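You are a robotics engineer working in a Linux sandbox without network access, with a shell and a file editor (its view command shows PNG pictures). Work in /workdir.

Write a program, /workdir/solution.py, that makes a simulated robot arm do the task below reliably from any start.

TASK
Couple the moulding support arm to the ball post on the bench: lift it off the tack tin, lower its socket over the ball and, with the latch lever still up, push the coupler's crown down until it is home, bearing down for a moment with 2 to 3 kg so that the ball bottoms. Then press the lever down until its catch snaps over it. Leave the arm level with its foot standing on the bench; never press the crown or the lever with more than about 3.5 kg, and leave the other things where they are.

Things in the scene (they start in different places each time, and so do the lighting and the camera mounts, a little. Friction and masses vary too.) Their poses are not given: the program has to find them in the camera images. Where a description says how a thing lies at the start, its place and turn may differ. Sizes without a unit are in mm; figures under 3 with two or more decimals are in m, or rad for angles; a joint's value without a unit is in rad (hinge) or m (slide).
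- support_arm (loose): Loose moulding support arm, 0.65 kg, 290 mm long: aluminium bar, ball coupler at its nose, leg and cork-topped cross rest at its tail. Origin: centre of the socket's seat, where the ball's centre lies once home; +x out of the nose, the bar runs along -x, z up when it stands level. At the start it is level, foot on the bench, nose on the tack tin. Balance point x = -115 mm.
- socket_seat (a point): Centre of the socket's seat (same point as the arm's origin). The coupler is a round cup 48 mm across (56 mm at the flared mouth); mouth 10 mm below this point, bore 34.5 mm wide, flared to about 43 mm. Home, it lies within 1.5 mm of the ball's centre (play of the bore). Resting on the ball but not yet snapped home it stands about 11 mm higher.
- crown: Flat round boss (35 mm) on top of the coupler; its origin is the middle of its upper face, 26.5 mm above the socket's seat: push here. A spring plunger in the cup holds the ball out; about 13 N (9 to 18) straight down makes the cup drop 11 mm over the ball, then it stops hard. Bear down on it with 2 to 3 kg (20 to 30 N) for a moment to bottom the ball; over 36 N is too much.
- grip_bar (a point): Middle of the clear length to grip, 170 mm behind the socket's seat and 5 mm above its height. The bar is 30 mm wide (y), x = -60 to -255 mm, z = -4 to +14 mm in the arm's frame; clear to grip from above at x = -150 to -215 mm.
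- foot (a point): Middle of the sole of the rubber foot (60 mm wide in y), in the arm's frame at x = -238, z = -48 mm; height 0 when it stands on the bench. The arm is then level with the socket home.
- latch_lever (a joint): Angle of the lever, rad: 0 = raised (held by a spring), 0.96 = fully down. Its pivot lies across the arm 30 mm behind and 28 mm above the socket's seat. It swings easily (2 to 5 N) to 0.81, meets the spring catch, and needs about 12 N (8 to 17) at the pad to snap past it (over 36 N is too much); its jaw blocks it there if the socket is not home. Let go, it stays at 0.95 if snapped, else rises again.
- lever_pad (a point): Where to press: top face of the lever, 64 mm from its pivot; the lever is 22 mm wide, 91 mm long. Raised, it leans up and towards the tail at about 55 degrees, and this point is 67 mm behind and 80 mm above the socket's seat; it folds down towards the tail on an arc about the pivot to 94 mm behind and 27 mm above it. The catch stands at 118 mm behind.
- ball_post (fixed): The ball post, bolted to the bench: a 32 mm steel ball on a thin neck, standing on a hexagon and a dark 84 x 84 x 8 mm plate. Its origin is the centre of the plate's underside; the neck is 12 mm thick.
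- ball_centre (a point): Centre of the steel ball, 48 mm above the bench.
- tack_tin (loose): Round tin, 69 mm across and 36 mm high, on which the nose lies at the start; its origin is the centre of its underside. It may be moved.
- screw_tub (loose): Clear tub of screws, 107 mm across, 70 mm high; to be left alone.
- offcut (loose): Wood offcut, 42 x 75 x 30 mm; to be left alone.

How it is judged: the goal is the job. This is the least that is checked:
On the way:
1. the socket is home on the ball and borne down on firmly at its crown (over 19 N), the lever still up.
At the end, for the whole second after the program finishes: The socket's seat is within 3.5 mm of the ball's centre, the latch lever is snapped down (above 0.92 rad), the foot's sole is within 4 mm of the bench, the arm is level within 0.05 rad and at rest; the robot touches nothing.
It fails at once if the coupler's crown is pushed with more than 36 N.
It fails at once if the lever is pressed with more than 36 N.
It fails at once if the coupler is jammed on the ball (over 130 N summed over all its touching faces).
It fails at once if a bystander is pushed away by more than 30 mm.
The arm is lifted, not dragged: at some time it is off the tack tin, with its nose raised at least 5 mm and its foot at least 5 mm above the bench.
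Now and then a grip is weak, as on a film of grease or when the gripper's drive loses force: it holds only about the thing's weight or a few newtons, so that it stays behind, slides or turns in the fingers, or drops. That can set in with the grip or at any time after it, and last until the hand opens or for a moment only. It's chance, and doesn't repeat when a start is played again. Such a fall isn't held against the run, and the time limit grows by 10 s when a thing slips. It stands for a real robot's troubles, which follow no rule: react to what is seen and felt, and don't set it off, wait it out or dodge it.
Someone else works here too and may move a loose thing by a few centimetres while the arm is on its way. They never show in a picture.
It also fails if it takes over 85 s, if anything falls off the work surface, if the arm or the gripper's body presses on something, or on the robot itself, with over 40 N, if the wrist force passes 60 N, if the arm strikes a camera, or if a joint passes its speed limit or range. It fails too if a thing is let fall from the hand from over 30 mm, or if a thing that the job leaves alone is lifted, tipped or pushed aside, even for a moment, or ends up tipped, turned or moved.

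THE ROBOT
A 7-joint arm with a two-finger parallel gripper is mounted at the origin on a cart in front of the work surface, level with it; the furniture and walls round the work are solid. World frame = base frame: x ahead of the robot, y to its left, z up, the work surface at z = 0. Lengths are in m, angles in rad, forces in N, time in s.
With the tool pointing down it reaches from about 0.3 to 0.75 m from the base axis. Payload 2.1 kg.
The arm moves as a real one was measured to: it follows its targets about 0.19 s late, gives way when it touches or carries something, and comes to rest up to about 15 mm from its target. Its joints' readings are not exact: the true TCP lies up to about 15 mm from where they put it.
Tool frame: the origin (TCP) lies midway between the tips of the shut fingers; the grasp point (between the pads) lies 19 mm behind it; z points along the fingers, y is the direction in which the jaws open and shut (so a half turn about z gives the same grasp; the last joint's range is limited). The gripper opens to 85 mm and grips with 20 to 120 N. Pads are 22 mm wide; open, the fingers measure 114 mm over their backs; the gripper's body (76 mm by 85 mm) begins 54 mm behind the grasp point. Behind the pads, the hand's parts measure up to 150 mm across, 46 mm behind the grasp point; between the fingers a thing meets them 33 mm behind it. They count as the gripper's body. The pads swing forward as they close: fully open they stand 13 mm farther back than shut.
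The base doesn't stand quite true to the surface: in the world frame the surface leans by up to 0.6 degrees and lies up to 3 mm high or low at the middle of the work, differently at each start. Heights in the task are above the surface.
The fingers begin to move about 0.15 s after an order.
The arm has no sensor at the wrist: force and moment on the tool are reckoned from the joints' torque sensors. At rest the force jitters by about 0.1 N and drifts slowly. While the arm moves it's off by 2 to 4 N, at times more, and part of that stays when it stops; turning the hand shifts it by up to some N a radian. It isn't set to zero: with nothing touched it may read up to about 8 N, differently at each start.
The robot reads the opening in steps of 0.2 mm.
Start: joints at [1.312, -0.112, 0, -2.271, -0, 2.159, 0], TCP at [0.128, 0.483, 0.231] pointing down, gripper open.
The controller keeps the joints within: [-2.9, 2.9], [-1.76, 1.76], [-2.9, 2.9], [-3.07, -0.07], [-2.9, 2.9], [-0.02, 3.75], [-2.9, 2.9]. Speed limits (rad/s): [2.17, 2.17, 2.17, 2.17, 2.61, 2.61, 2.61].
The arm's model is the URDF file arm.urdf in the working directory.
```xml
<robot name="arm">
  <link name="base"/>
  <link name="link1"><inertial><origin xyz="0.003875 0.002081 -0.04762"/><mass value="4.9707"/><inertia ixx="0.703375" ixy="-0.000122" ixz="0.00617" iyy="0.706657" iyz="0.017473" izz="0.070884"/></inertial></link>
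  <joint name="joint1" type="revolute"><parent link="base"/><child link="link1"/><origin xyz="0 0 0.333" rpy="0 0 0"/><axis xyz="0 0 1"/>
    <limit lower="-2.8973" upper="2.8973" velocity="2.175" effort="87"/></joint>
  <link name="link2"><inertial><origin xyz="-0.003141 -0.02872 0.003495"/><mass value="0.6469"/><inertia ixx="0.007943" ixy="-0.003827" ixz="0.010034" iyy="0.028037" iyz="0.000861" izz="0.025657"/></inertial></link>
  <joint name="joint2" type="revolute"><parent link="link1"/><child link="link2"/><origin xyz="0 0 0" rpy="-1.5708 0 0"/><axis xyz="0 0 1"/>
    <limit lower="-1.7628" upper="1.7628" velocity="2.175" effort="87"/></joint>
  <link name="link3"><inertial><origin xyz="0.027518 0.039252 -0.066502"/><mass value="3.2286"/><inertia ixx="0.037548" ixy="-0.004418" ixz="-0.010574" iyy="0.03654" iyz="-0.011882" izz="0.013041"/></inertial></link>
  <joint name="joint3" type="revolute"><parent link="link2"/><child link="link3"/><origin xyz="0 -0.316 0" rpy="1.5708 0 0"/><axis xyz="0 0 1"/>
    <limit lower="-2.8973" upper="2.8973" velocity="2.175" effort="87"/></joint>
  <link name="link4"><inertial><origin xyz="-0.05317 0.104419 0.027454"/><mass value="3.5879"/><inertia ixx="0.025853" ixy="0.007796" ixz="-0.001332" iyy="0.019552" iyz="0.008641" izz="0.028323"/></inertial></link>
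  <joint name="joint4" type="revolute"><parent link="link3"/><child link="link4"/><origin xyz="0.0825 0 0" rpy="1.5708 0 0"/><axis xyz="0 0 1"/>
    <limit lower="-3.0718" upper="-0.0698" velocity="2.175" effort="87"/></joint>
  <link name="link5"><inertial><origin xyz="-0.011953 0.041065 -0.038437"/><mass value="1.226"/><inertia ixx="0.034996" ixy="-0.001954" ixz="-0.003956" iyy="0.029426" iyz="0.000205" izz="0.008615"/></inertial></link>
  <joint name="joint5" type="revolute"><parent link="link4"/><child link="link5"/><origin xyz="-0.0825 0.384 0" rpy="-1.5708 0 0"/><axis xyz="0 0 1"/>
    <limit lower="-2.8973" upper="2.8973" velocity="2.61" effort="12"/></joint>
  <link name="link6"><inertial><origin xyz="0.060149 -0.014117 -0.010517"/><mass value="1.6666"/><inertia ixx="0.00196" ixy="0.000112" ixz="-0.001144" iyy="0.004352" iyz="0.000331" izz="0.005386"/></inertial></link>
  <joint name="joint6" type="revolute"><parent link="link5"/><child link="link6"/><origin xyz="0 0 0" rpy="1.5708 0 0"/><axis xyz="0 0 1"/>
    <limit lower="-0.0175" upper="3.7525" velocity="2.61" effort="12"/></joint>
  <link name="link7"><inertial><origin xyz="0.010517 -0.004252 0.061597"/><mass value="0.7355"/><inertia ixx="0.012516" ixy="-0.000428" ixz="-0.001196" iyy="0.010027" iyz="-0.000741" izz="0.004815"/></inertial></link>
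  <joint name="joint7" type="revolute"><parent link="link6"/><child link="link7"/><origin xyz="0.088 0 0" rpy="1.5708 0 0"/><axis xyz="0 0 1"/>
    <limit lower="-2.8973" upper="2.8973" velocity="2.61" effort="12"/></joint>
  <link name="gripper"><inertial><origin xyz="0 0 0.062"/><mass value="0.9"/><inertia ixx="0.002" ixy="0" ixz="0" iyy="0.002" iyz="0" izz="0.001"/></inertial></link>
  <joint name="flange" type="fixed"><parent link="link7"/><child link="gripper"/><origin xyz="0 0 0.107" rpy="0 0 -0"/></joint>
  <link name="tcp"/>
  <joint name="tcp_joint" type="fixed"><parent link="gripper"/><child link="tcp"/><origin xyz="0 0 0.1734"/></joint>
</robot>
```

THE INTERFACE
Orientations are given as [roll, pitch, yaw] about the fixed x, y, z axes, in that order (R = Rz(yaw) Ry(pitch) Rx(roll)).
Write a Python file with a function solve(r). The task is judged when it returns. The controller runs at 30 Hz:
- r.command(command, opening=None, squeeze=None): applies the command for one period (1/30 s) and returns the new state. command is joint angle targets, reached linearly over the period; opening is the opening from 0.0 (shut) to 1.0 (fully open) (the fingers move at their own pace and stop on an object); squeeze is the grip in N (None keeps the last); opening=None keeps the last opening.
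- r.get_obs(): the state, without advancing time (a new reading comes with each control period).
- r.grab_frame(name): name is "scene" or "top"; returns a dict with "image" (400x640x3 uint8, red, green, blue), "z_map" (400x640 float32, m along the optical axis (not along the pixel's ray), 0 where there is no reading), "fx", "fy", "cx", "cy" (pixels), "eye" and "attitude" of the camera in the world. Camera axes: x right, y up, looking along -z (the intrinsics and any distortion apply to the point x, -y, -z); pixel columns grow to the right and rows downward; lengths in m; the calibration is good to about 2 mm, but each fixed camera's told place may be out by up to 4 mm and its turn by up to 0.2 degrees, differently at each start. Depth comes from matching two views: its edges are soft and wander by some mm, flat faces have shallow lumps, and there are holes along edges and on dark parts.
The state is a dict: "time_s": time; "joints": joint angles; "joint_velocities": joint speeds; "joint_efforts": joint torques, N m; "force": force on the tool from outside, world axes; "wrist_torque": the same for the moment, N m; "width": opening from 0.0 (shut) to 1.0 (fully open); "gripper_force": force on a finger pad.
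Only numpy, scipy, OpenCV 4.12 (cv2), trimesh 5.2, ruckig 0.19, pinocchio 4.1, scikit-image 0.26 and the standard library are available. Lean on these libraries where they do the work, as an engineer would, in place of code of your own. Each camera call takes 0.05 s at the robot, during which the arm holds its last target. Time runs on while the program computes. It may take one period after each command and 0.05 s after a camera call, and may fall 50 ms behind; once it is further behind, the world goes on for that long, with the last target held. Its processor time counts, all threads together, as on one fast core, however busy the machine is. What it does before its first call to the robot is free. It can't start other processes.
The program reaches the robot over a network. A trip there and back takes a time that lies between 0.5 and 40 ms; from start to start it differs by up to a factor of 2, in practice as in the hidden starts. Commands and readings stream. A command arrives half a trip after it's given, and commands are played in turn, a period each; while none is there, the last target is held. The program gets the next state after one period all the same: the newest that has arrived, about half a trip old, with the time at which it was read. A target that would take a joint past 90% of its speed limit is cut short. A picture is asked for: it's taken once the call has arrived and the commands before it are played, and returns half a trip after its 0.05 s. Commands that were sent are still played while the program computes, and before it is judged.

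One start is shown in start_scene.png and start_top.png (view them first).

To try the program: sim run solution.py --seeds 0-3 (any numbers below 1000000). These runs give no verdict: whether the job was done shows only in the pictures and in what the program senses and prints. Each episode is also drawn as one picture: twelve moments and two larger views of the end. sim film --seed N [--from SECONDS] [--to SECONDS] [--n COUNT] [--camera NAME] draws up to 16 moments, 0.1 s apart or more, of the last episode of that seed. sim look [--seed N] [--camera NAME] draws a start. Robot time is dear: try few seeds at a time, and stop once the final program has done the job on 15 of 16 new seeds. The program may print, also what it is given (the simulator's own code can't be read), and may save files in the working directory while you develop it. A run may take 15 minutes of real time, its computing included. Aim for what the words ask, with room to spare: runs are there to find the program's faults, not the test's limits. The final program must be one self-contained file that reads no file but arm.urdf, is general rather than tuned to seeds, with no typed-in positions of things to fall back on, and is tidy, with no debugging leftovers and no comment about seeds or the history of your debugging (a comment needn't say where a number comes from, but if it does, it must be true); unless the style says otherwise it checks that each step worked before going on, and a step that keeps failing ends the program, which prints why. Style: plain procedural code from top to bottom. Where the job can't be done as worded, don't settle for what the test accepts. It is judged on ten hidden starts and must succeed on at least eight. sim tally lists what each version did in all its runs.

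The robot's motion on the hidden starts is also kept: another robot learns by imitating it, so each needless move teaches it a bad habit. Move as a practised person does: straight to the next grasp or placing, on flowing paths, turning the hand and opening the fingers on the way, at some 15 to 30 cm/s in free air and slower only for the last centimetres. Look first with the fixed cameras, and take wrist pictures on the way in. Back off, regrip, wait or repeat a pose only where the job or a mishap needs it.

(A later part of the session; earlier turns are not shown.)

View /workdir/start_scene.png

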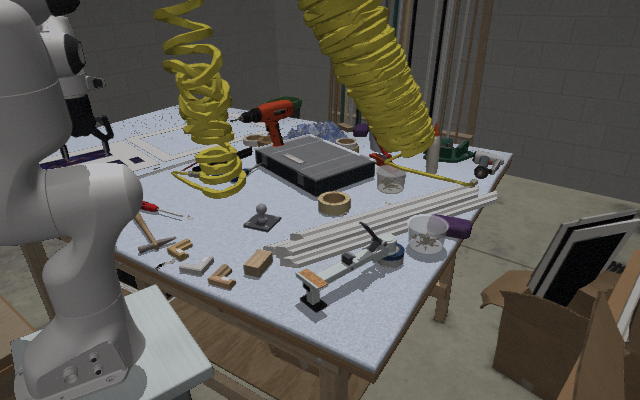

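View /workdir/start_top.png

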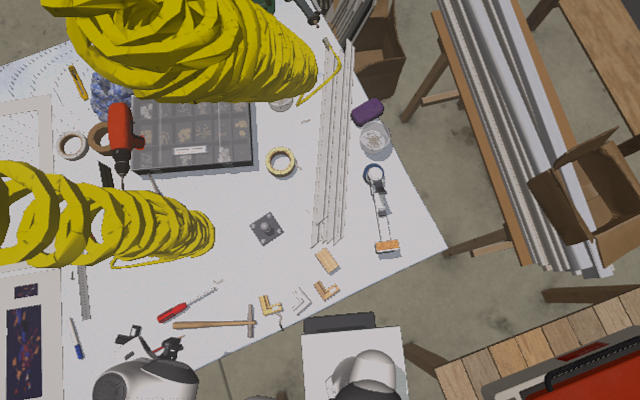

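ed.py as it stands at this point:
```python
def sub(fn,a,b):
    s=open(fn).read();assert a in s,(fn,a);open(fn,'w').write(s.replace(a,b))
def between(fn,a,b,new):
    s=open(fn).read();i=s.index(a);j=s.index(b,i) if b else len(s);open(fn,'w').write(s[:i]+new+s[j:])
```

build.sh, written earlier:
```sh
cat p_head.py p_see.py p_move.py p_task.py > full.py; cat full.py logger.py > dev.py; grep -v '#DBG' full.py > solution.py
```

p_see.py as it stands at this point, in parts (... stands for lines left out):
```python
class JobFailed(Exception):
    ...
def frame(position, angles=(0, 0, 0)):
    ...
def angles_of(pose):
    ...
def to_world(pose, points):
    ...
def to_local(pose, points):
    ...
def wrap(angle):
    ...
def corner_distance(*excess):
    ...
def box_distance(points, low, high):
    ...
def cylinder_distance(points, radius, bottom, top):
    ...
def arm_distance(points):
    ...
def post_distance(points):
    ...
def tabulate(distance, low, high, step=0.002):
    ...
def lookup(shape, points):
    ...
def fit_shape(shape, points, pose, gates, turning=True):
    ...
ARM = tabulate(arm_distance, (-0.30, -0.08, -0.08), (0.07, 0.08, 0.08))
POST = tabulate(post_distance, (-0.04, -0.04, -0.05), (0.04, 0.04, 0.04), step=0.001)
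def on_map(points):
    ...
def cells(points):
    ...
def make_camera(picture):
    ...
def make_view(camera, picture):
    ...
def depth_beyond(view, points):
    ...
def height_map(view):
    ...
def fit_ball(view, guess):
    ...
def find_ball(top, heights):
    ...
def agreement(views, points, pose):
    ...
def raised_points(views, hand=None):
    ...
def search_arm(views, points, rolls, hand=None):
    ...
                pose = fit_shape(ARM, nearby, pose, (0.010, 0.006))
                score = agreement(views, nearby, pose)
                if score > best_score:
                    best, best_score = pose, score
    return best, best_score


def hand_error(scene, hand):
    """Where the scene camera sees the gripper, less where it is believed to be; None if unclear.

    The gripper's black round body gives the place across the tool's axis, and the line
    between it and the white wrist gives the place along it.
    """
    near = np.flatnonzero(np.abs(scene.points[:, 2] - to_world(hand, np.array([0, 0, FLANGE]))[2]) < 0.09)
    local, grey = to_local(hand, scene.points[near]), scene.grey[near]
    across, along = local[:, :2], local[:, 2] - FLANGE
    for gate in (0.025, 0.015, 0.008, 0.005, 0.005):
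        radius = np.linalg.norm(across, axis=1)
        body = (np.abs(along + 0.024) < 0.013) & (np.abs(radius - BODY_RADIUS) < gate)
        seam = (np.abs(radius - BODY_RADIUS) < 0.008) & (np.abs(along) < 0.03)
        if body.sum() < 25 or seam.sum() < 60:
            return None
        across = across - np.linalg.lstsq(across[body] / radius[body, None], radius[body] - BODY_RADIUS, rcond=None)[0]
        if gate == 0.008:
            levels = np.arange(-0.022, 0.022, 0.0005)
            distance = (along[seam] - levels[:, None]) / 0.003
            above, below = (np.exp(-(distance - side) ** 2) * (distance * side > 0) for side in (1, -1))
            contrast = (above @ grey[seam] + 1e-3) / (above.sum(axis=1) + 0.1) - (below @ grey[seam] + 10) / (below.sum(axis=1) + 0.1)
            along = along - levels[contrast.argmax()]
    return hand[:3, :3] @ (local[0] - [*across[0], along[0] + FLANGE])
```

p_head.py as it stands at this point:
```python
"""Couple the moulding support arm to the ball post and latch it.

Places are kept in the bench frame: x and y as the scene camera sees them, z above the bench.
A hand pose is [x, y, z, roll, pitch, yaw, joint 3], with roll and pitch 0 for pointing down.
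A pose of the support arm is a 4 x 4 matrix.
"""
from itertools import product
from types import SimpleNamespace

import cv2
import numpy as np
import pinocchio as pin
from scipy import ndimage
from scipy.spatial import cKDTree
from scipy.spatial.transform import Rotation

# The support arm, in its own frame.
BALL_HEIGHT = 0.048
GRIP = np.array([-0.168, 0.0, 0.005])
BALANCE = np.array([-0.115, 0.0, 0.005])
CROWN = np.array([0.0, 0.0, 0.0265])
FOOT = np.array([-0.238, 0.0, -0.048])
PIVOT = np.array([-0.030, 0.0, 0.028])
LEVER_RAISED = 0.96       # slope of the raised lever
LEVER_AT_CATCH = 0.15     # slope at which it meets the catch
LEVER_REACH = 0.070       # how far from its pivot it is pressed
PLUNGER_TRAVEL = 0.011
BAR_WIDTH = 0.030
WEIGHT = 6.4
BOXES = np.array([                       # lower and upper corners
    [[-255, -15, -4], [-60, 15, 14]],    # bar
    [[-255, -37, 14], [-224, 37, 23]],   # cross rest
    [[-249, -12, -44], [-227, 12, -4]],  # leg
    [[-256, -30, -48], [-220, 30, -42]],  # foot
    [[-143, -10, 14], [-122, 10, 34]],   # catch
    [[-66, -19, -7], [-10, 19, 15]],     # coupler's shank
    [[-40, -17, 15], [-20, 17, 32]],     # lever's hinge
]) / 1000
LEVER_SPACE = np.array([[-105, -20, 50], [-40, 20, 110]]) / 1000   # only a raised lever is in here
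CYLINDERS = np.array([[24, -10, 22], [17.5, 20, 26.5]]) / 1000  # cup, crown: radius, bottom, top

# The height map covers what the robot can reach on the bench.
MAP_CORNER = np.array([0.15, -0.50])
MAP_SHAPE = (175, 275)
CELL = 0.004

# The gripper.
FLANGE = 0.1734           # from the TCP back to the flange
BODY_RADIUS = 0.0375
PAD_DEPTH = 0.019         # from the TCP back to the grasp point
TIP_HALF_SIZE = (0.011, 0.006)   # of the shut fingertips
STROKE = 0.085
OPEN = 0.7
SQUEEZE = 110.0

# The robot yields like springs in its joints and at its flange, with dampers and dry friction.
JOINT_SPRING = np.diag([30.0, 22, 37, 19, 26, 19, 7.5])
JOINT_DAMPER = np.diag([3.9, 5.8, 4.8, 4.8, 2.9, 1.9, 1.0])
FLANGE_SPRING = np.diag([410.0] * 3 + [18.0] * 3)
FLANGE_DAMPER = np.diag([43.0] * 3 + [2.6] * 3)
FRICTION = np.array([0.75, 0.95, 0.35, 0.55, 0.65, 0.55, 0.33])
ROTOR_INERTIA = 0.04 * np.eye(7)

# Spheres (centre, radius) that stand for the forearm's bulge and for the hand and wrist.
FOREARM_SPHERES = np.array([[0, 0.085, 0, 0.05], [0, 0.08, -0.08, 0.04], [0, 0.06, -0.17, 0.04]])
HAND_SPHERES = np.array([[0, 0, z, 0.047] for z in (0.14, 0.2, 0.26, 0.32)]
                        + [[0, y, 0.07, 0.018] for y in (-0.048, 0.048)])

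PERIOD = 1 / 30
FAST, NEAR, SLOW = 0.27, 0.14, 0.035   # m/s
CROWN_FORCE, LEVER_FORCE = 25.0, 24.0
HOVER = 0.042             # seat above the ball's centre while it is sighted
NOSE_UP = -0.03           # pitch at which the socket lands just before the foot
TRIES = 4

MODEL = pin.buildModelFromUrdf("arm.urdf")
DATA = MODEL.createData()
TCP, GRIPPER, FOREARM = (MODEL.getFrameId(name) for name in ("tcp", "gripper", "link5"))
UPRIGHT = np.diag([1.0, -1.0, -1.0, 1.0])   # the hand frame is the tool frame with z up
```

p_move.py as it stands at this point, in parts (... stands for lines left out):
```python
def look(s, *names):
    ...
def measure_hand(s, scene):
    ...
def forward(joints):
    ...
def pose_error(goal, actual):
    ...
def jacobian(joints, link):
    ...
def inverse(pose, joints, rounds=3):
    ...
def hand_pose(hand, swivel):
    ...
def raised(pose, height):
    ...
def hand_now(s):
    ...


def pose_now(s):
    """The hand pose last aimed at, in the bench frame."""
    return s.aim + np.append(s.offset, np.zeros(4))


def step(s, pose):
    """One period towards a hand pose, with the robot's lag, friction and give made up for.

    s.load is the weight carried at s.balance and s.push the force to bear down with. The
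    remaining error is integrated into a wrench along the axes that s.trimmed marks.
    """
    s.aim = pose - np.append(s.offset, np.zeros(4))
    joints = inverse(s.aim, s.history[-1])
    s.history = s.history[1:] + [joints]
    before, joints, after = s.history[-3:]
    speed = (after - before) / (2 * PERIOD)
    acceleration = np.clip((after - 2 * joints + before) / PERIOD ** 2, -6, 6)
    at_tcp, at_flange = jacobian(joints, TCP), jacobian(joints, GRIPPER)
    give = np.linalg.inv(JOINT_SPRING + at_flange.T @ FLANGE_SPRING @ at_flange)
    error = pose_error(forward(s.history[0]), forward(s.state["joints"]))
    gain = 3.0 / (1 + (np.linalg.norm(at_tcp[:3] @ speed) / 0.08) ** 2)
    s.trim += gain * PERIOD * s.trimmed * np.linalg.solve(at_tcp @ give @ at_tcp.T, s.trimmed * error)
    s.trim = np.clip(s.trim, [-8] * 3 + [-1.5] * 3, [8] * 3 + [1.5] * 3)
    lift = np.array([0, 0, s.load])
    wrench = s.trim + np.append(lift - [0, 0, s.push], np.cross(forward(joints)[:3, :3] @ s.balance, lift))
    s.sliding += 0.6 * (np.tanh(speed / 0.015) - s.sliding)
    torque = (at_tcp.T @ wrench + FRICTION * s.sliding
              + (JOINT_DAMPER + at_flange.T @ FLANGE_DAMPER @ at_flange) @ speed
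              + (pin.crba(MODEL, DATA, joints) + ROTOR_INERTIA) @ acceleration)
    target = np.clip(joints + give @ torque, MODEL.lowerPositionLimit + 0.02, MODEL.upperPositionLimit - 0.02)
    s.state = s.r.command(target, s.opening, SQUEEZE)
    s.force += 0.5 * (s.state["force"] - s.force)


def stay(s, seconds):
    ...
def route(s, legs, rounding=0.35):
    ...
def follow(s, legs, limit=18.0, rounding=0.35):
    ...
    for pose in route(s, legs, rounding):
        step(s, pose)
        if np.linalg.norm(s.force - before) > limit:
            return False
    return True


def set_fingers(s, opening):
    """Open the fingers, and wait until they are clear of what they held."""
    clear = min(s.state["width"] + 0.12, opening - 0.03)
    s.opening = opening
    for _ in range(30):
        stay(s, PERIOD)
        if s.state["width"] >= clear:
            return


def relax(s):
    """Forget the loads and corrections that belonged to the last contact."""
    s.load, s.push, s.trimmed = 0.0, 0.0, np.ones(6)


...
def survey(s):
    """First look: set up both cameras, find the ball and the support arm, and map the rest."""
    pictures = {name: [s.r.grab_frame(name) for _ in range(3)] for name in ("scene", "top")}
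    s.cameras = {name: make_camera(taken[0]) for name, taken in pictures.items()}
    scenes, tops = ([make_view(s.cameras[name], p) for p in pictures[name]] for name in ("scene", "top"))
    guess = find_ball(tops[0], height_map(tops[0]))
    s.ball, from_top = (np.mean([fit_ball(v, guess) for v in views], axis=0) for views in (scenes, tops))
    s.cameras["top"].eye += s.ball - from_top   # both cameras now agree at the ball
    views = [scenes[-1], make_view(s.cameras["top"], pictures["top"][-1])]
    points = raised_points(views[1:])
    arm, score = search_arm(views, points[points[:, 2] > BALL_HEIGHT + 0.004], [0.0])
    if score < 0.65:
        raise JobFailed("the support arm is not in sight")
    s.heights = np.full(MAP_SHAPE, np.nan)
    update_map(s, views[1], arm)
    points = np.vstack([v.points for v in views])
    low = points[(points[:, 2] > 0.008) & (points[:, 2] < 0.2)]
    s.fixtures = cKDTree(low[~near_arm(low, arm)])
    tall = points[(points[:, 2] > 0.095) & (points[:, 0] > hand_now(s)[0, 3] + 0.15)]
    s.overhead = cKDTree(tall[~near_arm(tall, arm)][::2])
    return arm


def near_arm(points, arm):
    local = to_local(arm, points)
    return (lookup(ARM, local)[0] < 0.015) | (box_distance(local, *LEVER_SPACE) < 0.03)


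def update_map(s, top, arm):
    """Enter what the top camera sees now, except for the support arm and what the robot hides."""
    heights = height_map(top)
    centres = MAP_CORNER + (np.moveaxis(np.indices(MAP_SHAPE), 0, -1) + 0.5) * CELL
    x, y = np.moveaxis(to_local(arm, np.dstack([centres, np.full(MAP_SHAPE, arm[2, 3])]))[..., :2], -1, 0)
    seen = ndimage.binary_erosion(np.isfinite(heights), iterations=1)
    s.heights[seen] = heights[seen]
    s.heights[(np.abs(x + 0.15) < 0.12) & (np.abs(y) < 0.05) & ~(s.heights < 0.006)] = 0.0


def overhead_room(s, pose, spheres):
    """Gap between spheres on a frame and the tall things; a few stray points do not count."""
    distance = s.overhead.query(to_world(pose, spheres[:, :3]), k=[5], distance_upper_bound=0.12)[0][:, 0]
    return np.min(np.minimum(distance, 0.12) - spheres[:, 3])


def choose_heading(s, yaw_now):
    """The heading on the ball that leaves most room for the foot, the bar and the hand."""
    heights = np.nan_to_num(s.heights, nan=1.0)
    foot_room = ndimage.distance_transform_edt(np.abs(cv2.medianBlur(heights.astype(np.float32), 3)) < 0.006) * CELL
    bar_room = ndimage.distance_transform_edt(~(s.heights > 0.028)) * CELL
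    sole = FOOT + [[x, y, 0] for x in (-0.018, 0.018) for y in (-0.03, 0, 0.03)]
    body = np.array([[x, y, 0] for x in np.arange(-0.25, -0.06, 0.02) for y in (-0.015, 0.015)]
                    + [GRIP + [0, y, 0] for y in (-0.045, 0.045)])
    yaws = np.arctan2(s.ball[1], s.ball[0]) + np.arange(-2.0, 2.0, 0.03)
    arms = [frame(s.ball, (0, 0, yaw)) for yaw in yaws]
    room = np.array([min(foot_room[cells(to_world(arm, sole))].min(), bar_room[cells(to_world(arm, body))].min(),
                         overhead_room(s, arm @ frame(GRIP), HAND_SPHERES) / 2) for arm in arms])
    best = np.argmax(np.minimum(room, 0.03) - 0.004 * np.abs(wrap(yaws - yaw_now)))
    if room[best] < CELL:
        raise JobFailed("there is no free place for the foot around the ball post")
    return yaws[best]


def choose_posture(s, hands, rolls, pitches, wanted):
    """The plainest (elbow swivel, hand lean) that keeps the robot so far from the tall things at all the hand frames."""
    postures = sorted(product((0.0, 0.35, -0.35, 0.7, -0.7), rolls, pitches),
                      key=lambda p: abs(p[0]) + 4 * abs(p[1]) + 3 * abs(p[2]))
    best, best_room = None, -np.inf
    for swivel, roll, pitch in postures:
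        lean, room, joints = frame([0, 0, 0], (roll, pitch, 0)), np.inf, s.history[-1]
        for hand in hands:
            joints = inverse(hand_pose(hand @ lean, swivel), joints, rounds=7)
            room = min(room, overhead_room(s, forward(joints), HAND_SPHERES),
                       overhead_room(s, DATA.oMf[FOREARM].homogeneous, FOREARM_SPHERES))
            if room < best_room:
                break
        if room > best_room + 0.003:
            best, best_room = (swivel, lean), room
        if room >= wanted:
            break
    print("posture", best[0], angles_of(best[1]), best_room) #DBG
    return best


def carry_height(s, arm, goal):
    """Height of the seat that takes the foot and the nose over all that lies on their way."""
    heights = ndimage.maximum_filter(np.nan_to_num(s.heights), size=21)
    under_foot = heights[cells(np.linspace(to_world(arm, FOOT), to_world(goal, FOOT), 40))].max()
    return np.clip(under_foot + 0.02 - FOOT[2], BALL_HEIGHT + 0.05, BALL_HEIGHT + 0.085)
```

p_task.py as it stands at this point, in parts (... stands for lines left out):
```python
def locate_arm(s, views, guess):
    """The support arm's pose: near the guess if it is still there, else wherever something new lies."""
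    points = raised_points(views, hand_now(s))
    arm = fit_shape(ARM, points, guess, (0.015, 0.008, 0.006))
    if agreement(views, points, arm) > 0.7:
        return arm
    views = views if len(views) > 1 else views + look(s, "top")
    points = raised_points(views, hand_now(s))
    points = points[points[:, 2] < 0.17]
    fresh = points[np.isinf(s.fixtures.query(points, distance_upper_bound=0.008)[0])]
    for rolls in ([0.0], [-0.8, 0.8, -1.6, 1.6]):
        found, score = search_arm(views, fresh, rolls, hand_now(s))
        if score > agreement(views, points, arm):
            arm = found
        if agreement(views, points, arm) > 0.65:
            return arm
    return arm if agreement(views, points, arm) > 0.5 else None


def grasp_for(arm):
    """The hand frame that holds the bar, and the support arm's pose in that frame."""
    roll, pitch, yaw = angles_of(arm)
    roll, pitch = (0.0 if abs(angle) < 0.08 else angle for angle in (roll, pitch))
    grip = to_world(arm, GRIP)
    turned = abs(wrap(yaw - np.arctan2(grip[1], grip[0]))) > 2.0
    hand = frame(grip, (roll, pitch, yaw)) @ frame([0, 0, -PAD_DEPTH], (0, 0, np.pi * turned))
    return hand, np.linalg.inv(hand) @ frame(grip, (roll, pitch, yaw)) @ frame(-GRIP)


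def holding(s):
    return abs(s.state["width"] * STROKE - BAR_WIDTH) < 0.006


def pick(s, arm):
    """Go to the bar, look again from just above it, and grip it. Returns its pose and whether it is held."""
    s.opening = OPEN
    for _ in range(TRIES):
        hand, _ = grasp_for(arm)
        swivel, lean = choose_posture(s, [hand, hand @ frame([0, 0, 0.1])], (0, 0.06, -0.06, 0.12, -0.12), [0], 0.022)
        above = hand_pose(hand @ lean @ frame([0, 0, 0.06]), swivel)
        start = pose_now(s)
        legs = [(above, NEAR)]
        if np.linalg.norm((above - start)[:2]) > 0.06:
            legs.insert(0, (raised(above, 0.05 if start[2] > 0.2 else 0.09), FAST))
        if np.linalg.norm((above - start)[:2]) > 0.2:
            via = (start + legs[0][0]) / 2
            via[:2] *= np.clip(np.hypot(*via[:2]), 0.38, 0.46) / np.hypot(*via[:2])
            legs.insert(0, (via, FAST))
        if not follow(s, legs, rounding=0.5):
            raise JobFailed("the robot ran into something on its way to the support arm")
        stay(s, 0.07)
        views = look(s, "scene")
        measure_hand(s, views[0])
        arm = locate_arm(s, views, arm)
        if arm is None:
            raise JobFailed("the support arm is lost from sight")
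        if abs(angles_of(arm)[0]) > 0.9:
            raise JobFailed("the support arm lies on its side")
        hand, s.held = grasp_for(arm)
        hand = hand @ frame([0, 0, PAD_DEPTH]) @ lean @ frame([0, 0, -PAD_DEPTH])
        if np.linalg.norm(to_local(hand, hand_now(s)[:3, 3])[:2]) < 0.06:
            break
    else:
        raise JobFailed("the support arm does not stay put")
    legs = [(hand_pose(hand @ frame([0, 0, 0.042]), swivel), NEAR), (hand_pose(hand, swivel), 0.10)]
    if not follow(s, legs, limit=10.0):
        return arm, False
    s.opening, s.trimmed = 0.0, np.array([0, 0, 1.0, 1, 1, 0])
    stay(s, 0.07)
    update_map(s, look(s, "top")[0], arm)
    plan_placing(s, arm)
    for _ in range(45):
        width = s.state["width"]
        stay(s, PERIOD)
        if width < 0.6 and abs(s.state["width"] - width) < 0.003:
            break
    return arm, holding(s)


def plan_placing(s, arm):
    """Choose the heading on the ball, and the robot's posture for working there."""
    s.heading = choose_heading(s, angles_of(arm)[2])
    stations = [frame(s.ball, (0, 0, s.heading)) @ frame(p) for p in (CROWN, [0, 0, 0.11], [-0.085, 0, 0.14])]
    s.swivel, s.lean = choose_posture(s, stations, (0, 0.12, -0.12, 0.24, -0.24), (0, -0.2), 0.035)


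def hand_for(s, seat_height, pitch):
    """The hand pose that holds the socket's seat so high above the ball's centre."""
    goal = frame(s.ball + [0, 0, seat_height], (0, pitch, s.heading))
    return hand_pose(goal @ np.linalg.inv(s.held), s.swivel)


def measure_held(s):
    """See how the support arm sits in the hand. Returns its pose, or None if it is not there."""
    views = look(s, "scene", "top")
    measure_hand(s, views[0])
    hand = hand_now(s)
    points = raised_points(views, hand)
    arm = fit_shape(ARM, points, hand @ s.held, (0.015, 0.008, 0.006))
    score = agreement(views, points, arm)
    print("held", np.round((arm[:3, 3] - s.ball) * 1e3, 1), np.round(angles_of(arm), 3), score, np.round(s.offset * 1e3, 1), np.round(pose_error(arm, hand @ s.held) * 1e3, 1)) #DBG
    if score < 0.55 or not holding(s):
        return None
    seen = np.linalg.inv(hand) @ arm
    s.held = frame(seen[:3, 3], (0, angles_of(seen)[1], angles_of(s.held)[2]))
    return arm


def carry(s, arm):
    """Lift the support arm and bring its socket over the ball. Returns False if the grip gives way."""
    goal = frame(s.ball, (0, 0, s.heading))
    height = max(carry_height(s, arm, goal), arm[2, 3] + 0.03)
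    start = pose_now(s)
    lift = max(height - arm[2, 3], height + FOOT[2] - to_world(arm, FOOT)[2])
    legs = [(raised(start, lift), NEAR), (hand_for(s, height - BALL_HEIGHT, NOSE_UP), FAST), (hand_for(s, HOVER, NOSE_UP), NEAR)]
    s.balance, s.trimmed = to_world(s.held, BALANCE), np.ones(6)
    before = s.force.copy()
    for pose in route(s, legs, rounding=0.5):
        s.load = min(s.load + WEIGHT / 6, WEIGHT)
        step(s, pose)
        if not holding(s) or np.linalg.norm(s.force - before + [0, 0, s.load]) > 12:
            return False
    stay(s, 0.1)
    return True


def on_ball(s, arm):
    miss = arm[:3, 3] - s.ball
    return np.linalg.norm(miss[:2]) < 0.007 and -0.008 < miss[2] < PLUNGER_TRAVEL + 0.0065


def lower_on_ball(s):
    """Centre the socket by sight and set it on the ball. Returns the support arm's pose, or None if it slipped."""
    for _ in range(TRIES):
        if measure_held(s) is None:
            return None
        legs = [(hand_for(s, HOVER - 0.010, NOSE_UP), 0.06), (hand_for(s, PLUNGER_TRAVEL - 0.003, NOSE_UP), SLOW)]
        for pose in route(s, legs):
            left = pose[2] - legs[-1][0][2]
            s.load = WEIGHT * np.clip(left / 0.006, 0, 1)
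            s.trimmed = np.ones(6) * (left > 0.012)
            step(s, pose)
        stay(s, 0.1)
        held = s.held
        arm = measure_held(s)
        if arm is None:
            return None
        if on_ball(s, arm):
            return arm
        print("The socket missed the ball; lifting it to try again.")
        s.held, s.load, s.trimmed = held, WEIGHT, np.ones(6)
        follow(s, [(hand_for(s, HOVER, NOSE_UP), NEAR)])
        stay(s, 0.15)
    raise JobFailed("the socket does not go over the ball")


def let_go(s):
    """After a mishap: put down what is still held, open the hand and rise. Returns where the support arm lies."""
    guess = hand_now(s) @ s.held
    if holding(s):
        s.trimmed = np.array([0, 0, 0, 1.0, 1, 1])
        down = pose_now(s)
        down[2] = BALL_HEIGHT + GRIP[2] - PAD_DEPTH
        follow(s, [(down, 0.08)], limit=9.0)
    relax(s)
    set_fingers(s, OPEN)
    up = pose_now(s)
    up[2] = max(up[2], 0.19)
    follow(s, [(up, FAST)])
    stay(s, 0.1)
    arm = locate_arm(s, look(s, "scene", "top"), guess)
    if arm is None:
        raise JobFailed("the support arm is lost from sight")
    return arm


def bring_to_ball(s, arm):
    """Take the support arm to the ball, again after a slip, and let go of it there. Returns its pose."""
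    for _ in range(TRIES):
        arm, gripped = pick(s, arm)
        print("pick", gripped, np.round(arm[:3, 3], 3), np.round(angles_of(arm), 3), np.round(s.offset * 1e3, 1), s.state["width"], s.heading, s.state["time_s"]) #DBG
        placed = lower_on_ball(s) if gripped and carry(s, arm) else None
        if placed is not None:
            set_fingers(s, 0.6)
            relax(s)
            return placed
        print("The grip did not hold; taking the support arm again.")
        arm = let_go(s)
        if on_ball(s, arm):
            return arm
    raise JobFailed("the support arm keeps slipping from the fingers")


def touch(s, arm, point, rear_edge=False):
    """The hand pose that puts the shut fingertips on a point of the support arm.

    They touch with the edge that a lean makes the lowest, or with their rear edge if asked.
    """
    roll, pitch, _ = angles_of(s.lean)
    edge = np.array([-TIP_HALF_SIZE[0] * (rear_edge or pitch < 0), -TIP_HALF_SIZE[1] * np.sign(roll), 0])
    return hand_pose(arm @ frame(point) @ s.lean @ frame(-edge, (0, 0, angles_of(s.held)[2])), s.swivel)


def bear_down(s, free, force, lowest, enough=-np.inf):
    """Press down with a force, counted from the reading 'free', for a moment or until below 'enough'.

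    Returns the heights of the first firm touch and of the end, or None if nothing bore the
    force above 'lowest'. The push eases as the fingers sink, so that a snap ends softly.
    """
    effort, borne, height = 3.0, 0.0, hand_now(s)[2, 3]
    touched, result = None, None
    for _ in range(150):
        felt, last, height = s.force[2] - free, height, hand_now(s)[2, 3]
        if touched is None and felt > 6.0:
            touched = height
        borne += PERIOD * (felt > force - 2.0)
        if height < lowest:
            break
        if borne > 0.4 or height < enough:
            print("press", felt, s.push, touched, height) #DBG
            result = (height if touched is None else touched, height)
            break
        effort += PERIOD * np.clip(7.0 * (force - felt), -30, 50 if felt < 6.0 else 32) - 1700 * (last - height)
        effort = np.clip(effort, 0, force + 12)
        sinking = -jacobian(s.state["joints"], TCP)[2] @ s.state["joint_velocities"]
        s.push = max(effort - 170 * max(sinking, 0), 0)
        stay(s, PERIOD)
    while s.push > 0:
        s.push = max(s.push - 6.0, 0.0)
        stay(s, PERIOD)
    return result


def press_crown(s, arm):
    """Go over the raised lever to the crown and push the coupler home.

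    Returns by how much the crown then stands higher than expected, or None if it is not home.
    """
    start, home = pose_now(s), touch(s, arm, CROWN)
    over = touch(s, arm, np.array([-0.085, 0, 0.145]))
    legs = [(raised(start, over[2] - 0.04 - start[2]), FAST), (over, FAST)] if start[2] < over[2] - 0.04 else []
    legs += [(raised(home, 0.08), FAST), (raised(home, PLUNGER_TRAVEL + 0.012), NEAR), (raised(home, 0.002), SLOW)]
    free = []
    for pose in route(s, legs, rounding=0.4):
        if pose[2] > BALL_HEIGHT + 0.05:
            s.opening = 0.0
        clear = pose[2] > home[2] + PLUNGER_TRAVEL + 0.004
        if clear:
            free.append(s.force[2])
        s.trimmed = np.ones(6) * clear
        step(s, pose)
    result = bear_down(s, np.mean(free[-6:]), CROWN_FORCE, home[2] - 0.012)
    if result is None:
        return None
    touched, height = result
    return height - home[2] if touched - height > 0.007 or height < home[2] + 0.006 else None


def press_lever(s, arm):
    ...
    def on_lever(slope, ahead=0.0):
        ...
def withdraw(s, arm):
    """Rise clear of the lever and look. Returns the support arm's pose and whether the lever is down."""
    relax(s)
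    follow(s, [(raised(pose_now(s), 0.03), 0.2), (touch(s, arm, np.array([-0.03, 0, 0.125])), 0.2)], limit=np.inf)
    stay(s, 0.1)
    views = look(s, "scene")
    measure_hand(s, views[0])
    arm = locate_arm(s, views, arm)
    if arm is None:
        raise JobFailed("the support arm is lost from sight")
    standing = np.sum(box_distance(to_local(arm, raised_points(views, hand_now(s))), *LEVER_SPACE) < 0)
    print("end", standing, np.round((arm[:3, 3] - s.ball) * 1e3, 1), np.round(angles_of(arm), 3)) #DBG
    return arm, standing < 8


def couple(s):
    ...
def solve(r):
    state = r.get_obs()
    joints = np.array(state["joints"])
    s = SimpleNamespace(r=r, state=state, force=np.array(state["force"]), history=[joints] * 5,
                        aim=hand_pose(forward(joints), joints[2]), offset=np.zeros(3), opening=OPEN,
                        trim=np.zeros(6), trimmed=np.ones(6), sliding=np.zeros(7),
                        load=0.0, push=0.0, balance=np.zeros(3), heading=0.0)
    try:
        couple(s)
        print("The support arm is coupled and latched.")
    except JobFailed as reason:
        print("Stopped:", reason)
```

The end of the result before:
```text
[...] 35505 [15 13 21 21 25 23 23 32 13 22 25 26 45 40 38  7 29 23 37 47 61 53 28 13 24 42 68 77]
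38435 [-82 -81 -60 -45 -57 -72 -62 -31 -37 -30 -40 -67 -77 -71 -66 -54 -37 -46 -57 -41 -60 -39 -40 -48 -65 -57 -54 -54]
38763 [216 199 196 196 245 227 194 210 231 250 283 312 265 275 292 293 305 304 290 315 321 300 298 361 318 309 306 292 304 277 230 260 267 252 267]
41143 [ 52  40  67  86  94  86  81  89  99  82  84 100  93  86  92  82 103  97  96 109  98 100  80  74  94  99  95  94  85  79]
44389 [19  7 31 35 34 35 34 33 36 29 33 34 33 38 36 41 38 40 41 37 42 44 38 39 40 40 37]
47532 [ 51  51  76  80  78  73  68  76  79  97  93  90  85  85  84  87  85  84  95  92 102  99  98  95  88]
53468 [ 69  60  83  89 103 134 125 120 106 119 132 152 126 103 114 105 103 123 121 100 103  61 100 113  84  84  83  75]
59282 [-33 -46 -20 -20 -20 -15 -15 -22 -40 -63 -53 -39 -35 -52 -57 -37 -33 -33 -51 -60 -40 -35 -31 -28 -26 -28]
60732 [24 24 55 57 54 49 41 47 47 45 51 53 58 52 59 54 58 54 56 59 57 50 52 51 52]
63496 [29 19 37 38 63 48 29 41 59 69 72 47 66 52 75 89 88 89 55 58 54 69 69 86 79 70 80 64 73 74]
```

```bash
cd /workdir; python - <<'E'
from ed import *
between('p_see.py','def hand_error',None,'''def hand_error(scene, hand):
    """Where the scene camera sees the gripper, less where it is believed to be; None if unclear.

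    The gripper's round body gives the place across the tool's axis, and the step in brightness
    from the black body to the white wrist gives the place along it.
    """
    flange = hand @ frame([0, 0, FLANGE])
    near = np.abs(scene.points[:, 2] - flange[2, 3]) < 0.09
    local, grey = to_local(flange, scene.points[near]), scene.grey[near]
    levels, shift = np.arange(-0.022, 0.022, 0.0005), np.zeros(3)
    for gate in (0.025, 0.015, 0.008, 0.005, 0.005):
        across = local[:, :2] - shift[:2]
        radius = np.linalg.norm(across, axis=1)
        body = (np.abs(local[:, 2] - shift[2] + 0.024) < 0.013) & (np.abs(radius - BODY_RADIUS) < gate)
        if body.sum() < 25:
            return None
        shift[:2] += np.linalg.lstsq(across[body] / radius[body, None], radius[body] - BODY_RADIUS, rcond=None)[0]
        if gate == 0.008:
            seam = (np.abs(radius - BODY_RADIUS) < gate) & (np.abs(local[:, 2]) < 0.03)
            off = (local[seam, 2] - levels[:, None]) / 0.003
            sides = [np.exp(-(off - side) ** 2) * (off * side > 0) for side in (1, -1)]
            above, below = (weight @ grey[seam] / (weight.sum(axis=1) + 0.1) for weight in sides)
            shift[2] = levels[np.argmax(above - below)]
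    return hand[:3, :3] @ shift

''')
sub('p_head.py','HOVER = 0.042 ','HOVER = 0.060 ')
sub('p_head.py','SQUEEZE = 110.0','FIRM, LOOSE = 110.0, 25.0   # grips: one holds the support arm level, the other lets it turn')
sub('p_move.py','s.opening, SQUEEZE)','s.opening, s.squeeze)')
sub('p_task.py','opening=OPEN,\n','opening=OPEN, squeeze=FIRM,\n')
sub('p_move.py','s.trimmed * error)','s.trimmed * error)')
sub('p_move.py','''    error = pose_error(forward(s.history[0]), forward(s.state["joints"]))
''','''    error = pose_error(forward(s.history[0]), forward(s.state["joints"]))
    error /= max(1.0, np.linalg.norm(error[:3]) / 0.003)
''')
sub('p_move.py','''def step(s, pose):''','''def aim_at(s, pose):
    s.aim = pose - np.append(s.offset, np.zeros(4))
    s.history = s.history[1:] + [inverse(s.aim, s.history[-1])]


def step(s, pose):''')
sub('p_move.py','''    s.aim = pose - np.append(s.offset, np.zeros(4))
    joints = inverse(s.aim, s.history[-1])
    s.history = s.history[1:] + [joints]
    before''','''    aim_at(s, pose)
    before''')
sub('p_move.py','def set_fingers','''def brake(s, ahead):
    """Come to rest along the first few of the poses ahead."""
    for index in np.cumsum(np.linspace(0.85, 0.15, 5)) - 1:
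        step(s, np.array([np.interp(index, np.arange(-1, len(ahead) - 1), values) for values in ahead.T]))


def set_fingers''')
sub('p_move.py','''    s.load, s.push, s.trimmed = 0.0, 0.0, np.ones(6)''','''    s.load, s.push, s.trimmed, s.squeeze = 0.0, 0.0, np.ones(6), FIRM''')
sub('p_move.py','''    s.heights = np.full(MAP_SHAPE, np.nan)
    update_map(s, views[1], arm)
''','''    s.heights = np.where(under_arm(arm), 0.0, height_map(views[1]))
''')
between('p_move.py','def update_map','def overhead_room','''def under_arm(arm):
    """The cells of the map that the support arm covers."""
    centres = MAP_CORNER + (np.moveaxis(np.indices(MAP_SHAPE), 0, -1) + 0.5) * CELL
    x, y = np.moveaxis((centres - arm[:2, 3]) @ frame([0, 0, 0], (0, 0, angles_of(arm)[2]))[:2, :2], -1, 0)
    return (np.abs(x + 0.115) < 0.16) & (np.abs(y) < 0.05)


def update_map(s, top, arm):
    """Enter what the top camera sees now, except for the support arm and what the robot hides."""
    heights = height_map(top)
    seen = ndimage.binary_erosion(np.isfinite(heights), iterations=2) & ~under_arm(arm)
    s.heights[seen] = heights[seen]


''')
between('p_move.py','def choose_heading','def choose_posture','''def foot_room(s, arms):
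    """For each pose of the support arm, how far its sole is from the edge of the bare bench."""
    heights = cv2.medianBlur(np.nan_to_num(s.heights, nan=1.0).astype(np.float32), 3)
    room = ndimage.distance_transform_edt(np.abs(heights) < 0.006) * CELL
    sole = FOOT + [[x, y, 0] for x in (-0.018, 0.018) for y in (-0.03, 0, 0.03)]
    return np.array([room[cells(to_world(arm, sole))].min() for arm in arms])


def choose_heading(s, yaw_now):
    """The heading on the ball that leaves room for the foot, the bar and the hand with the least turning."""
    bar_room = ndimage.distance_transform_edt(~(s.heights > 0.028)) * CELL
    body = np.array([[x, y, 0] for x in np.arange(-0.25, -0.06, 0.02) for y in (-0.015, 0.015)]
                    + [GRIP + [0, y, 0] for y in (-0.045, 0.045)])
    yaws = np.arctan2(s.ball[1], s.ball[0]) + np.arange(-2.0, 2.0, 0.03)
    arms = [frame(s.ball, (0, 0, yaw)) for yaw in yaws]
    room = np.minimum(foot_room(s, arms), [min(bar_room[cells(to_world(arm, body))].min(),
                                               overhead_room(s, arm @ frame(GRIP), HAND_SPHERES) / 2) for arm in arms])
    best = np.argmax(np.minimum(room, 0.03) - 0.004 * np.abs(wrap(yaws - yaw_now)))
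    print("room", room[best]) #DBG
    if room[best] < CELL:
        raise JobFailed("there is no free place for the foot around the ball post")
    return yaws[best]


''')
between('p_move.py','def carry_height',None,'''def carry_height(s, arm):
    """Height of the seat above the ball that takes the foot over all that lies on its way."""
    heights = ndimage.maximum_filter(np.nan_to_num(s.heights), size=21)
    track = np.linspace(to_world(arm, FOOT), to_world(frame(s.ball, (0, 0, s.heading)), FOOT), 40)
    return np.clip(heights[cells(track)].max() + 0.025, HOVER, 0.09)

''')
between('p_task.py','def holding','def plan_placing','''def holding(s):
    return abs(s.state["width"] * STROKE - BAR_WIDTH) < 0.006


def holding_firmly(s):
    return holding(s) and s.state["gripper_force"] > 0.5 * FIRM


def reach_above(s, above):
    """Go to a hand pose just above the bar: from afar in a curve, and over the lever's height."""
    start, legs = pose_now(s), [(above, NEAR)]
    distance = np.linalg.norm((above - start)[:2])
    if distance > 0.2:
        via = (start + raised(above, 0.1)) / 2
        via[:2] *= np.clip(np.hypot(*via[:2]), 0.38, 0.46) / np.hypot(*via[:2])
        legs = [(via, FAST), (raised(above, 0.05), FAST)] + legs
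    elif distance > 0.04:
        top = max(start[2], above[2] + 0.08)
        legs = [(raised(start, top - start[2]), FAST), (raised(above, top - above[2]), FAST)] + legs
    if not follow(s, legs, rounding=0.5):
        raise JobFailed("the robot ran into something on its way to the support arm")
    stay(s, 0.07)


def pick(s, arm):
    """Go to the bar, look again from just above it, and grip it. Returns its pose and whether it is held."""
    s.opening = OPEN
    for _ in range(TRIES):
        hand, s.held = grasp_for(arm)
        swivel, lean = choose_posture(s, [hand, hand @ frame([0, 0, 0.1])], (0, 0.06, -0.06, 0.12, -0.12), [0], 0.022)
        reach_above(s, hand_pose(hand @ lean @ frame([0, 0, 0.06]), swivel))
        views = look(s, "scene")
        measure_hand(s, views[0])
        expected, arm = arm, locate_arm(s, views, arm)
        if np.linalg.norm(to_world(arm, GRIP) - to_world(expected, GRIP)) < 0.02:
            break
        print("The support arm has been moved.")
    else:
        raise JobFailed("the support arm does not stay put")
    hand, s.held = grasp_for(arm)
    hand = hand @ frame([0, 0, PAD_DEPTH]) @ lean @ frame([0, 0, -PAD_DEPTH])
    legs = [(hand_pose(hand @ frame([0, 0, 0.042]), swivel), NEAR), (hand_pose(hand, swivel), 0.11)]
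    if not follow(s, legs, limit=10.0) and hand_now(s)[2, 3] > hand[2, 3] + 0.014:
        return arm, False
    s.opening, s.trimmed = 0.0, np.zeros(6)
    stay(s, 0.07)
    update_map(s, look(s, "top")[0], arm)
    plan_placing(s, arm)
    for _ in range(30):
        stay(s, PERIOD)
        if holding_firmly(s):
            break
    return arm, holding_firmly(s)


''')
sub('p_task.py','''    return arm if agreement(views, points, arm) > 0.5 else None''','''    if agreement(views, points, arm) < 0.45:
        raise JobFailed("the support arm is lost from sight")
    return arm''')
sub('p_task.py','''    roll, pitch = (0.0 if''','''    if abs(roll) > 0.9:
        raise JobFailed("the support arm lies on its side")
    roll, pitch = (0.0 if''')
sub('p_task.py','''    arm = locate_arm(s, views, arm)
    if arm is None:
        raise JobFailed("the support arm is lost from sight")
    standing''','''    arm = locate_arm(s, views, arm)
    standing''')
between('p_task.py','def measure_held','def touch','''def measure_held(s):
    """See how the support arm sits in the hand, where it may have turned. Returns its pose, or None if it is gone."""
    views = look(s, "scene", "top")
    measure_hand(s, views[0])
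    hand = hand_now(s)
    points = raised_points(views, hand)
    arm, score = None, 0.5
    for turn in (0.02, 0.2, 0.4, 0.6, 0.8):
        guess = hand @ s.held @ frame(GRIP, (0, turn, 0)) @ frame(-GRIP)
        fitted = fit_shape(ARM, points, guess, (0.018, 0.009, 0.006))
        if agreement(views, points, fitted) > score:
            arm, score = fitted, agreement(views, points, fitted)
        if score > 0.7:
            break
    if arm is not None:
        print("held", np.round((arm[:3, 3] - s.ball) * 1e3, 1), np.round(angles_of(arm), 3), round(score, 2), np.round(s.offset * 1e3, 1), s.state["time_s"]) #DBG
        seen = np.linalg.inv(hand) @ arm
        s.held = frame(seen[:3, 3], (0, angles_of(seen)[1], angles_of(s.held)[2]))
    return arm


def secure(s, arm):
    """Whether the support arm, as last seen, is firmly in the hand and straight enough to be placed."""
    return (arm is not None and holding_firmly(s) and abs(angles_of(s.held)[1]) < 0.2
            and abs(to_world(s.held, GRIP)[2] - PAD_DEPTH) < 0.016)


def nose_in_place(s):
    """A glance on the way: does the scene camera still see the coupler where the hand should hold it?"""
    view = SimpleNamespace(camera=s.cameras["scene"], picture=s.r.grab_frame("scene"))
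    s.state = s.r.get_obs()
    gaps = depth_beyond(view, to_world(hand_now(s) @ s.held, ARM.core[ARM.core[:, 0] > -0.05]))
    print("glance", round(np.mean(gaps > 0.015), 2), round(np.mean(gaps < 0.015), 2), end="; ") #DBG
    return np.sum(gaps > 0.015) <= 4 * np.sum(gaps < 0.015)


def carry(s, arm):
    """Lift the support arm and bring its socket over the ball; stop early if the grip gives way."""
    height = carry_height(s, arm)
    lift = s.ball[2] + height - min(arm[2, 3], to_world(arm, FOOT)[2] - FOOT[2])
    legs = [(raised(pose_now(s), max(lift, 0.0)), NEAR), (hand_for(s, height, NOSE_UP), FAST)]
    poses, unloaded = route(s, legs, rounding=0.5), s.force + [0, 0, s.load]
    s.balance, s.trimmed = to_world(s.held, BALANCE), np.ones(6)
    index, glance_at = 0, 22
    while index < len(poses):
        s.load = min(s.load + WEIGHT / 5, WEIGHT)
        step(s, poses[index])
        trouble = not holding_firmly(s) or np.linalg.norm(s.force - unloaded + [0, 0, s.load]) > 12
        if glance_at <= index < len(poses) - 12 and not trouble:
            trouble, glance_at = not nose_in_place(s), index + 18
            for index in (index + 1, index + 2):   # the periods that the picture took
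                aim_at(s, poses[index])
        if trouble:
            brake(s, poses[index:])
            break
        index += 1
    stay(s, 0.07)


def on_ball(s, arm):
    """Whether the socket is over the ball, with the foot down on the bench."""
    miss = arm[:3, 3] - s.ball
    return (np.linalg.norm(miss[:2]) < 0.008 and -0.009 < miss[2] < PLUNGER_TRAVEL + 0.0065
            and abs(to_world(arm, FOOT)[2]) < 0.012)


def lower_on_ball(s):
    """Centre the socket over the ball, and lower it until the ball and the bench have the weight."""
    legs = [(hand_for(s, 0.042, NOSE_UP), 0.10), (hand_for(s, 0.024, NOSE_UP), 0.07),
            (hand_for(s, PLUNGER_TRAVEL - 0.003, NOSE_UP), SLOW)]
    for pose in route(s, legs):
        left = pose[2] - legs[-1][0][2]
        s.load = WEIGHT * np.clip(left / 0.006, 0, 1)
        s.trimmed = np.ones(6) * (left > 0.014)
        step(s, pose)
    stay(s, 0.1)


def place(s, arm):
    """Take the gripped support arm onto the ball. Returns its pose as last seen, there or after a slip."""
    for _ in range(TRIES + 1):
        carry(s, arm)
        arm = measure_held(s)
        if secure(s, arm) and np.linalg.norm(arm[:2, 3] - s.ball[:2]) < 0.03:
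            lower_on_ball(s)
            arm = measure_held(s)
        if not secure(s, arm) or on_ball(s, arm):
            return arm
        print("The socket is not on the ball yet; trying again.")
    put_down(s, arm)
    raise JobFailed("the socket does not go over the ball")


def put_down(s, arm):
    """After a mishap: lay down what is still held, open the hand and rise. Returns where the support arm lies.

    The support arm is let turn in the fingers about its nose, with its foot on bare bench if there is some near.
    """
    if holding(s):
        down = pose_now(s)
        if arm is None:
            down[2] = BALL_HEIGHT + GRIP[2] - PAD_DEPTH
        else:
            support = ndimage.maximum_filter(np.nan_to_num(s.heights), size=7)[cells(arm[:3, 3])]
            seat = [*arm[:2, 3], min(arm[2, 3], support + 0.012)]
            turns = np.arange(-0.6, 0.61, 0.05)
            pitch = np.arcsin((seat[2] - BALL_HEIGHT) / FOOT[0])
            arms = [frame(seat, (0, pitch, angles_of(arm)[2] + turn)) for turn in turns]
            best = np.argmax(np.minimum(foot_room(s, arms), 0.016) - 0.005 * np.abs(turns))
            down[:3] = to_world(arms[best], GRIP) - [0, 0, PAD_DEPTH]
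            down[3:6] = 0, 0, down[5] + turns[best]
            arm = arms[best]
        s.load, s.trimmed, s.squeeze = WEIGHT / 2, np.zeros(6), LOOSE
        aside = raised(down, max(min(0.045, pose_now(s)[2] - down[2]), 0.0))
        follow(s, [(aside, NEAR), (raised(down, -0.004), 0.07)], limit=11.0)
    guess = hand_now(s) @ s.held if arm is None else arm
    relax(s)
    set_fingers(s, OPEN)
    follow(s, [(raised(pose_now(s), np.clip(0.11 - hand_now(s)[2, 3], 0.01, 0.08)), NEAR)])
    views = look(s, "scene", "top")
    measure_hand(s, views[0])
    return locate_arm(s, views, guess)


def bring_to_ball(s, arm):
    """Take the support arm to the ball, again after a slip, and let go of it there. Returns its pose."""
    for _ in range(TRIES):
        arm, gripped = pick(s, arm)
        print("pick", gripped, np.round(arm[:3, 3], 3), np.round(angles_of(arm), 3), np.round(s.offset * 1e3, 1), s.state["width"], s.heading, s.state["time_s"]) #DBG
        if gripped:
            arm = place(s, arm)
        if arm is not None and on_ball(s, arm):
            set_fingers(s, 0.6)
            relax(s)
            return arm
        print("The grip did not hold; taking the support arm again.")
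        arm = put_down(s, arm)
        if on_ball(s, arm):
            return arm
    raise JobFailed("the support arm keeps slipping from the fingers")


''')
sub('p_task.py','PLUNGER_TRAVEL + 0.012), NEAR), (raised(home, 0.002), SLOW)','PLUNGER_TRAVEL + 0.015), NEAR), (raised(home, 0.005), SLOW)')
sub('p_task.py','clear = pose[2] > home[2] + PLUNGER_TRAVEL + 0.004','clear = pose[2] > home[2] + PLUNGER_TRAVEL + 0.007')
sub('p_task.py','np.mean(free[-6:])','np.median(free[-7:])')
sub('p_task.py','height < home[2] + 0.006','height < home[2] + 0.008')
E
sh build.sh
# fault injection for testing the recovery: loosen the grip for a while during the first carry
cat > inj.py <<'E'

_step=step
def step(s,pose):
    import sys
    if sys._getframe(1).f_code.co_name=='carry':
        s.n=getattr(s,'n',0)+1
        if s.n==1: s.n0=[8,25,35,45][int(abs(s.ball[0])*1e4)%4];print('inject at',s.n0)
        if s.n==s.n0:
            s.squeeze=20.
            global holding_firmly
            holding_firmly=holding
    _step(s,pose)
E
cat full.py inj.py logger.py | sed 's/S=f.f_locals\[.s.\]/S=f.f_locals["s"]/' > devinj.py; sim run devinj.py --seeds 20-23
```

```text
seed 20: ran (17.09 s, 0.09 s of it while the program computed)
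  peaks (forces smoothed over 0.04 s; joint_speed as a share of its limit): {'wrist_N': 25.15, 'joint_speed': 0.47}
  printed:
    start [ 0.57  -0.148  0.048] [0.601 0.261 0.047] [ 0.031 -0.003  0.065] 0.4
    posture 0.0 [ 0. -0.  0.] 0.06999999999999999
    room 0.0282842712474619
    posture 0.0 [ 0. -0.  0.] 0.06999999999999999
    pick True [0.601 0.263 0.045] [0.035 0.014 0.083] [-6.7 -0.7 -1.5] 0.33386416861826695 -0.33462784076473456 4.0333
    inject at 35
    glance 0.02 0.92; glance 0.01 0.99; held [ 2.1 -1.  55.8] [-0.016 -0.022 -0.36 ] 0.87 [-5.7  3.8  0.5] 6.275
    held [0.2 1.7 8.8] [ 0.026 -0.031 -0.347] 0.86 [-8.   2.8  0.9] 7.675
    press 26.246354661077728 22.13117230023241 0.09311003874830247 0.08274816958110147
    press 4.27155083933967 7.5997960070284405 0.09091034228382354 0.0832045285449
    end 0 [-1.1  1.  -0.9] [ 0.022  0.006 -0.358]
    result 0.008528696789392193 True
    The support arm is coupled and latched.
    log 58339
seed 21: ran (19.13 s, 0.12 s of it while the program computed)
  peaks (forces smoothed over 0.04 s; joint_speed as a share of its limit): {'wrist_N': 25.75, 'joint_speed': 0.39}
  printed:
    start [0.515 0.305 0.048] [ 0.647 -0.192  0.047] [-0.025 -0.004 -0.442] 0.425
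    posture 0.0 [ 0. -0.  0.] 0.06999999999999999
    room 0.025866372252483
    posture 0.0 [ 0.12 -0.    0.  ] 0.03655381391084629
    pick True [ 0.646 -0.192  0.048] [-0.023 -0.005 -0.443] [-6.7  5.3 -6. ] 0.33386416861826695 -0.26490536175064905 5.225
    inject at 45
    glance 0.02 0.97; glance 0.24 0.47; glance 0.3 0.34; held [-2.4 -9.7 48.5] [-0.056  0.037 -0.266] 0.8 [-11.3  -2.7  -6.1] 8.0083
    held [ 3.3 -1.7 10.8] [ 0.027 -0.044 -0.259] 0.8 [-8.5 -3.  -4.8] 9.4417
    press 26.598452261269497 26.160016139051063 0.08600743922222691 0.07620010518374774
    press 4.637979557669767 14.840837026568327 0.08697515817079753 0.07756379657935446
    end 0 [ 4.7 -5.1 -1.6] [-0.019 -0.003 -0.267]
    result 0.0008630411460470166 True
    The support arm is coupled and latched.
    log 41481
seed 22: ran (17.59 s, 0.23 s of it while the program computed)
  peaks (forces smoothed over 0.04 s; joint_speed as a share of its limit): {'wrist_N': 25.65, 'joint_speed': 0.48}
  printed:
    start [ 0.663 -0.175  0.048] [0.555 0.371 0.049] [-0.003 -0.012  0.111] 0.5333
    posture 0.0 [ 0. -0.  0.] 0.031062599137081898
    room 0.0365
    posture 0.0 [ 0. -0.  0.] 0.06999999999999999
    pick True [0.554 0.373 0.048] [ 0.002 -0.007  0.127] [-8.2  2.8 -2. ] 0.33386416861826695 0.11268670602494785 3.8667
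    inject at 8
    glance 0.02 0.98; glance 0.01 0.99; glance 0.1 0.85; glance 0.18 0.7; held [ 5.   4.8 60.3] [ 0.029 -0.036  0.102] 0.8 [-5.5  8.4 -0.4] 6.8333
    held [0.6 1.1 9.8] [ 0.034 -0.044  0.11 ] 0.81 [-4.2  8.2  0.6] 8.2667
    press 26.242471284979263 24.82969438415146 0.08978261862159284 0.07958107960910207
    press 6.220254706552647 2.3992577826772434 0.08921853599957882 0.08031533806607669
    end 0 [-0.7  1.3 -0.5] [ 0.025 -0.004  0.108]
    result 0.005061760750754055 True
    The support arm is coupled and latched.
    log 60318
seed 23: ran (19.14 s, 0.16 s of it while the program computed)
  peaks (forces smoothed over 0.04 s; joint_speed as a share of its limit): {'wrist_N': 26.62, 'joint_speed': 0.39}
  printed:
    start [0.546 0.344 0.05 ] [ 0.635 -0.137  0.048] [ 0.032 -0.005 -0.307] 0.4667
    posture 0.0 [ 0. -0.  0.] 0.06999999999999999
    room 0.0322490309931942
    posture 0.0 [ 0.12 -0.2   0.  ] 0.03428280291691704
    pick True [ 0.635 -0.138  0.047] [ 0.009  0.002 -0.309] [-6.3  4.6 -5.5] 0.33386416861826695 0.4816263213994625 5.1
    inject at 8
    glance 0.01 0.97; glance 0.59 0.14; held [  47.9 -202.3   38.9] [0.001 0.122 0.151] 0.82 [-7.2  0.9 -6. ] 6.7333
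    The socket is not on the ball yet; trying again.
    glance 0.0 0.98; held [-2.8 -0.2 61.9] [ 0.041 -0.031  0.483] 0.82 [-9.4 -2.  -4. ] 8.0833
    held [-1.6 -0.6  9.9] [ 0.069 -0.052  0.484] 0.79 [-11.2  -1.2   0.3] 9.5167
    press 26.099113286604034 27.08844301877167 0.09425929895261786 0.08305532506945473
    press 1.6598010787323942 3.198263157049743 0.09285130479697762 0.08388385447782959
    end 0 [-1.5  0.6 -3.8] [-0.034  0.006  0.48 ]
    result 0.003553253209590851 True
    The support arm is coupled and latched.
    log 49401
seed 20 drawn, picture: /workdir/pics/film_27_20.png
seed 21 drawn, picture: /workdir/pics/film_27_21.png
seed 22 drawn, picture: /workdir/pics/film_27_22.png
seed 23 drawn, picture: /workdir/pics/film_27_23.png
4 run
```

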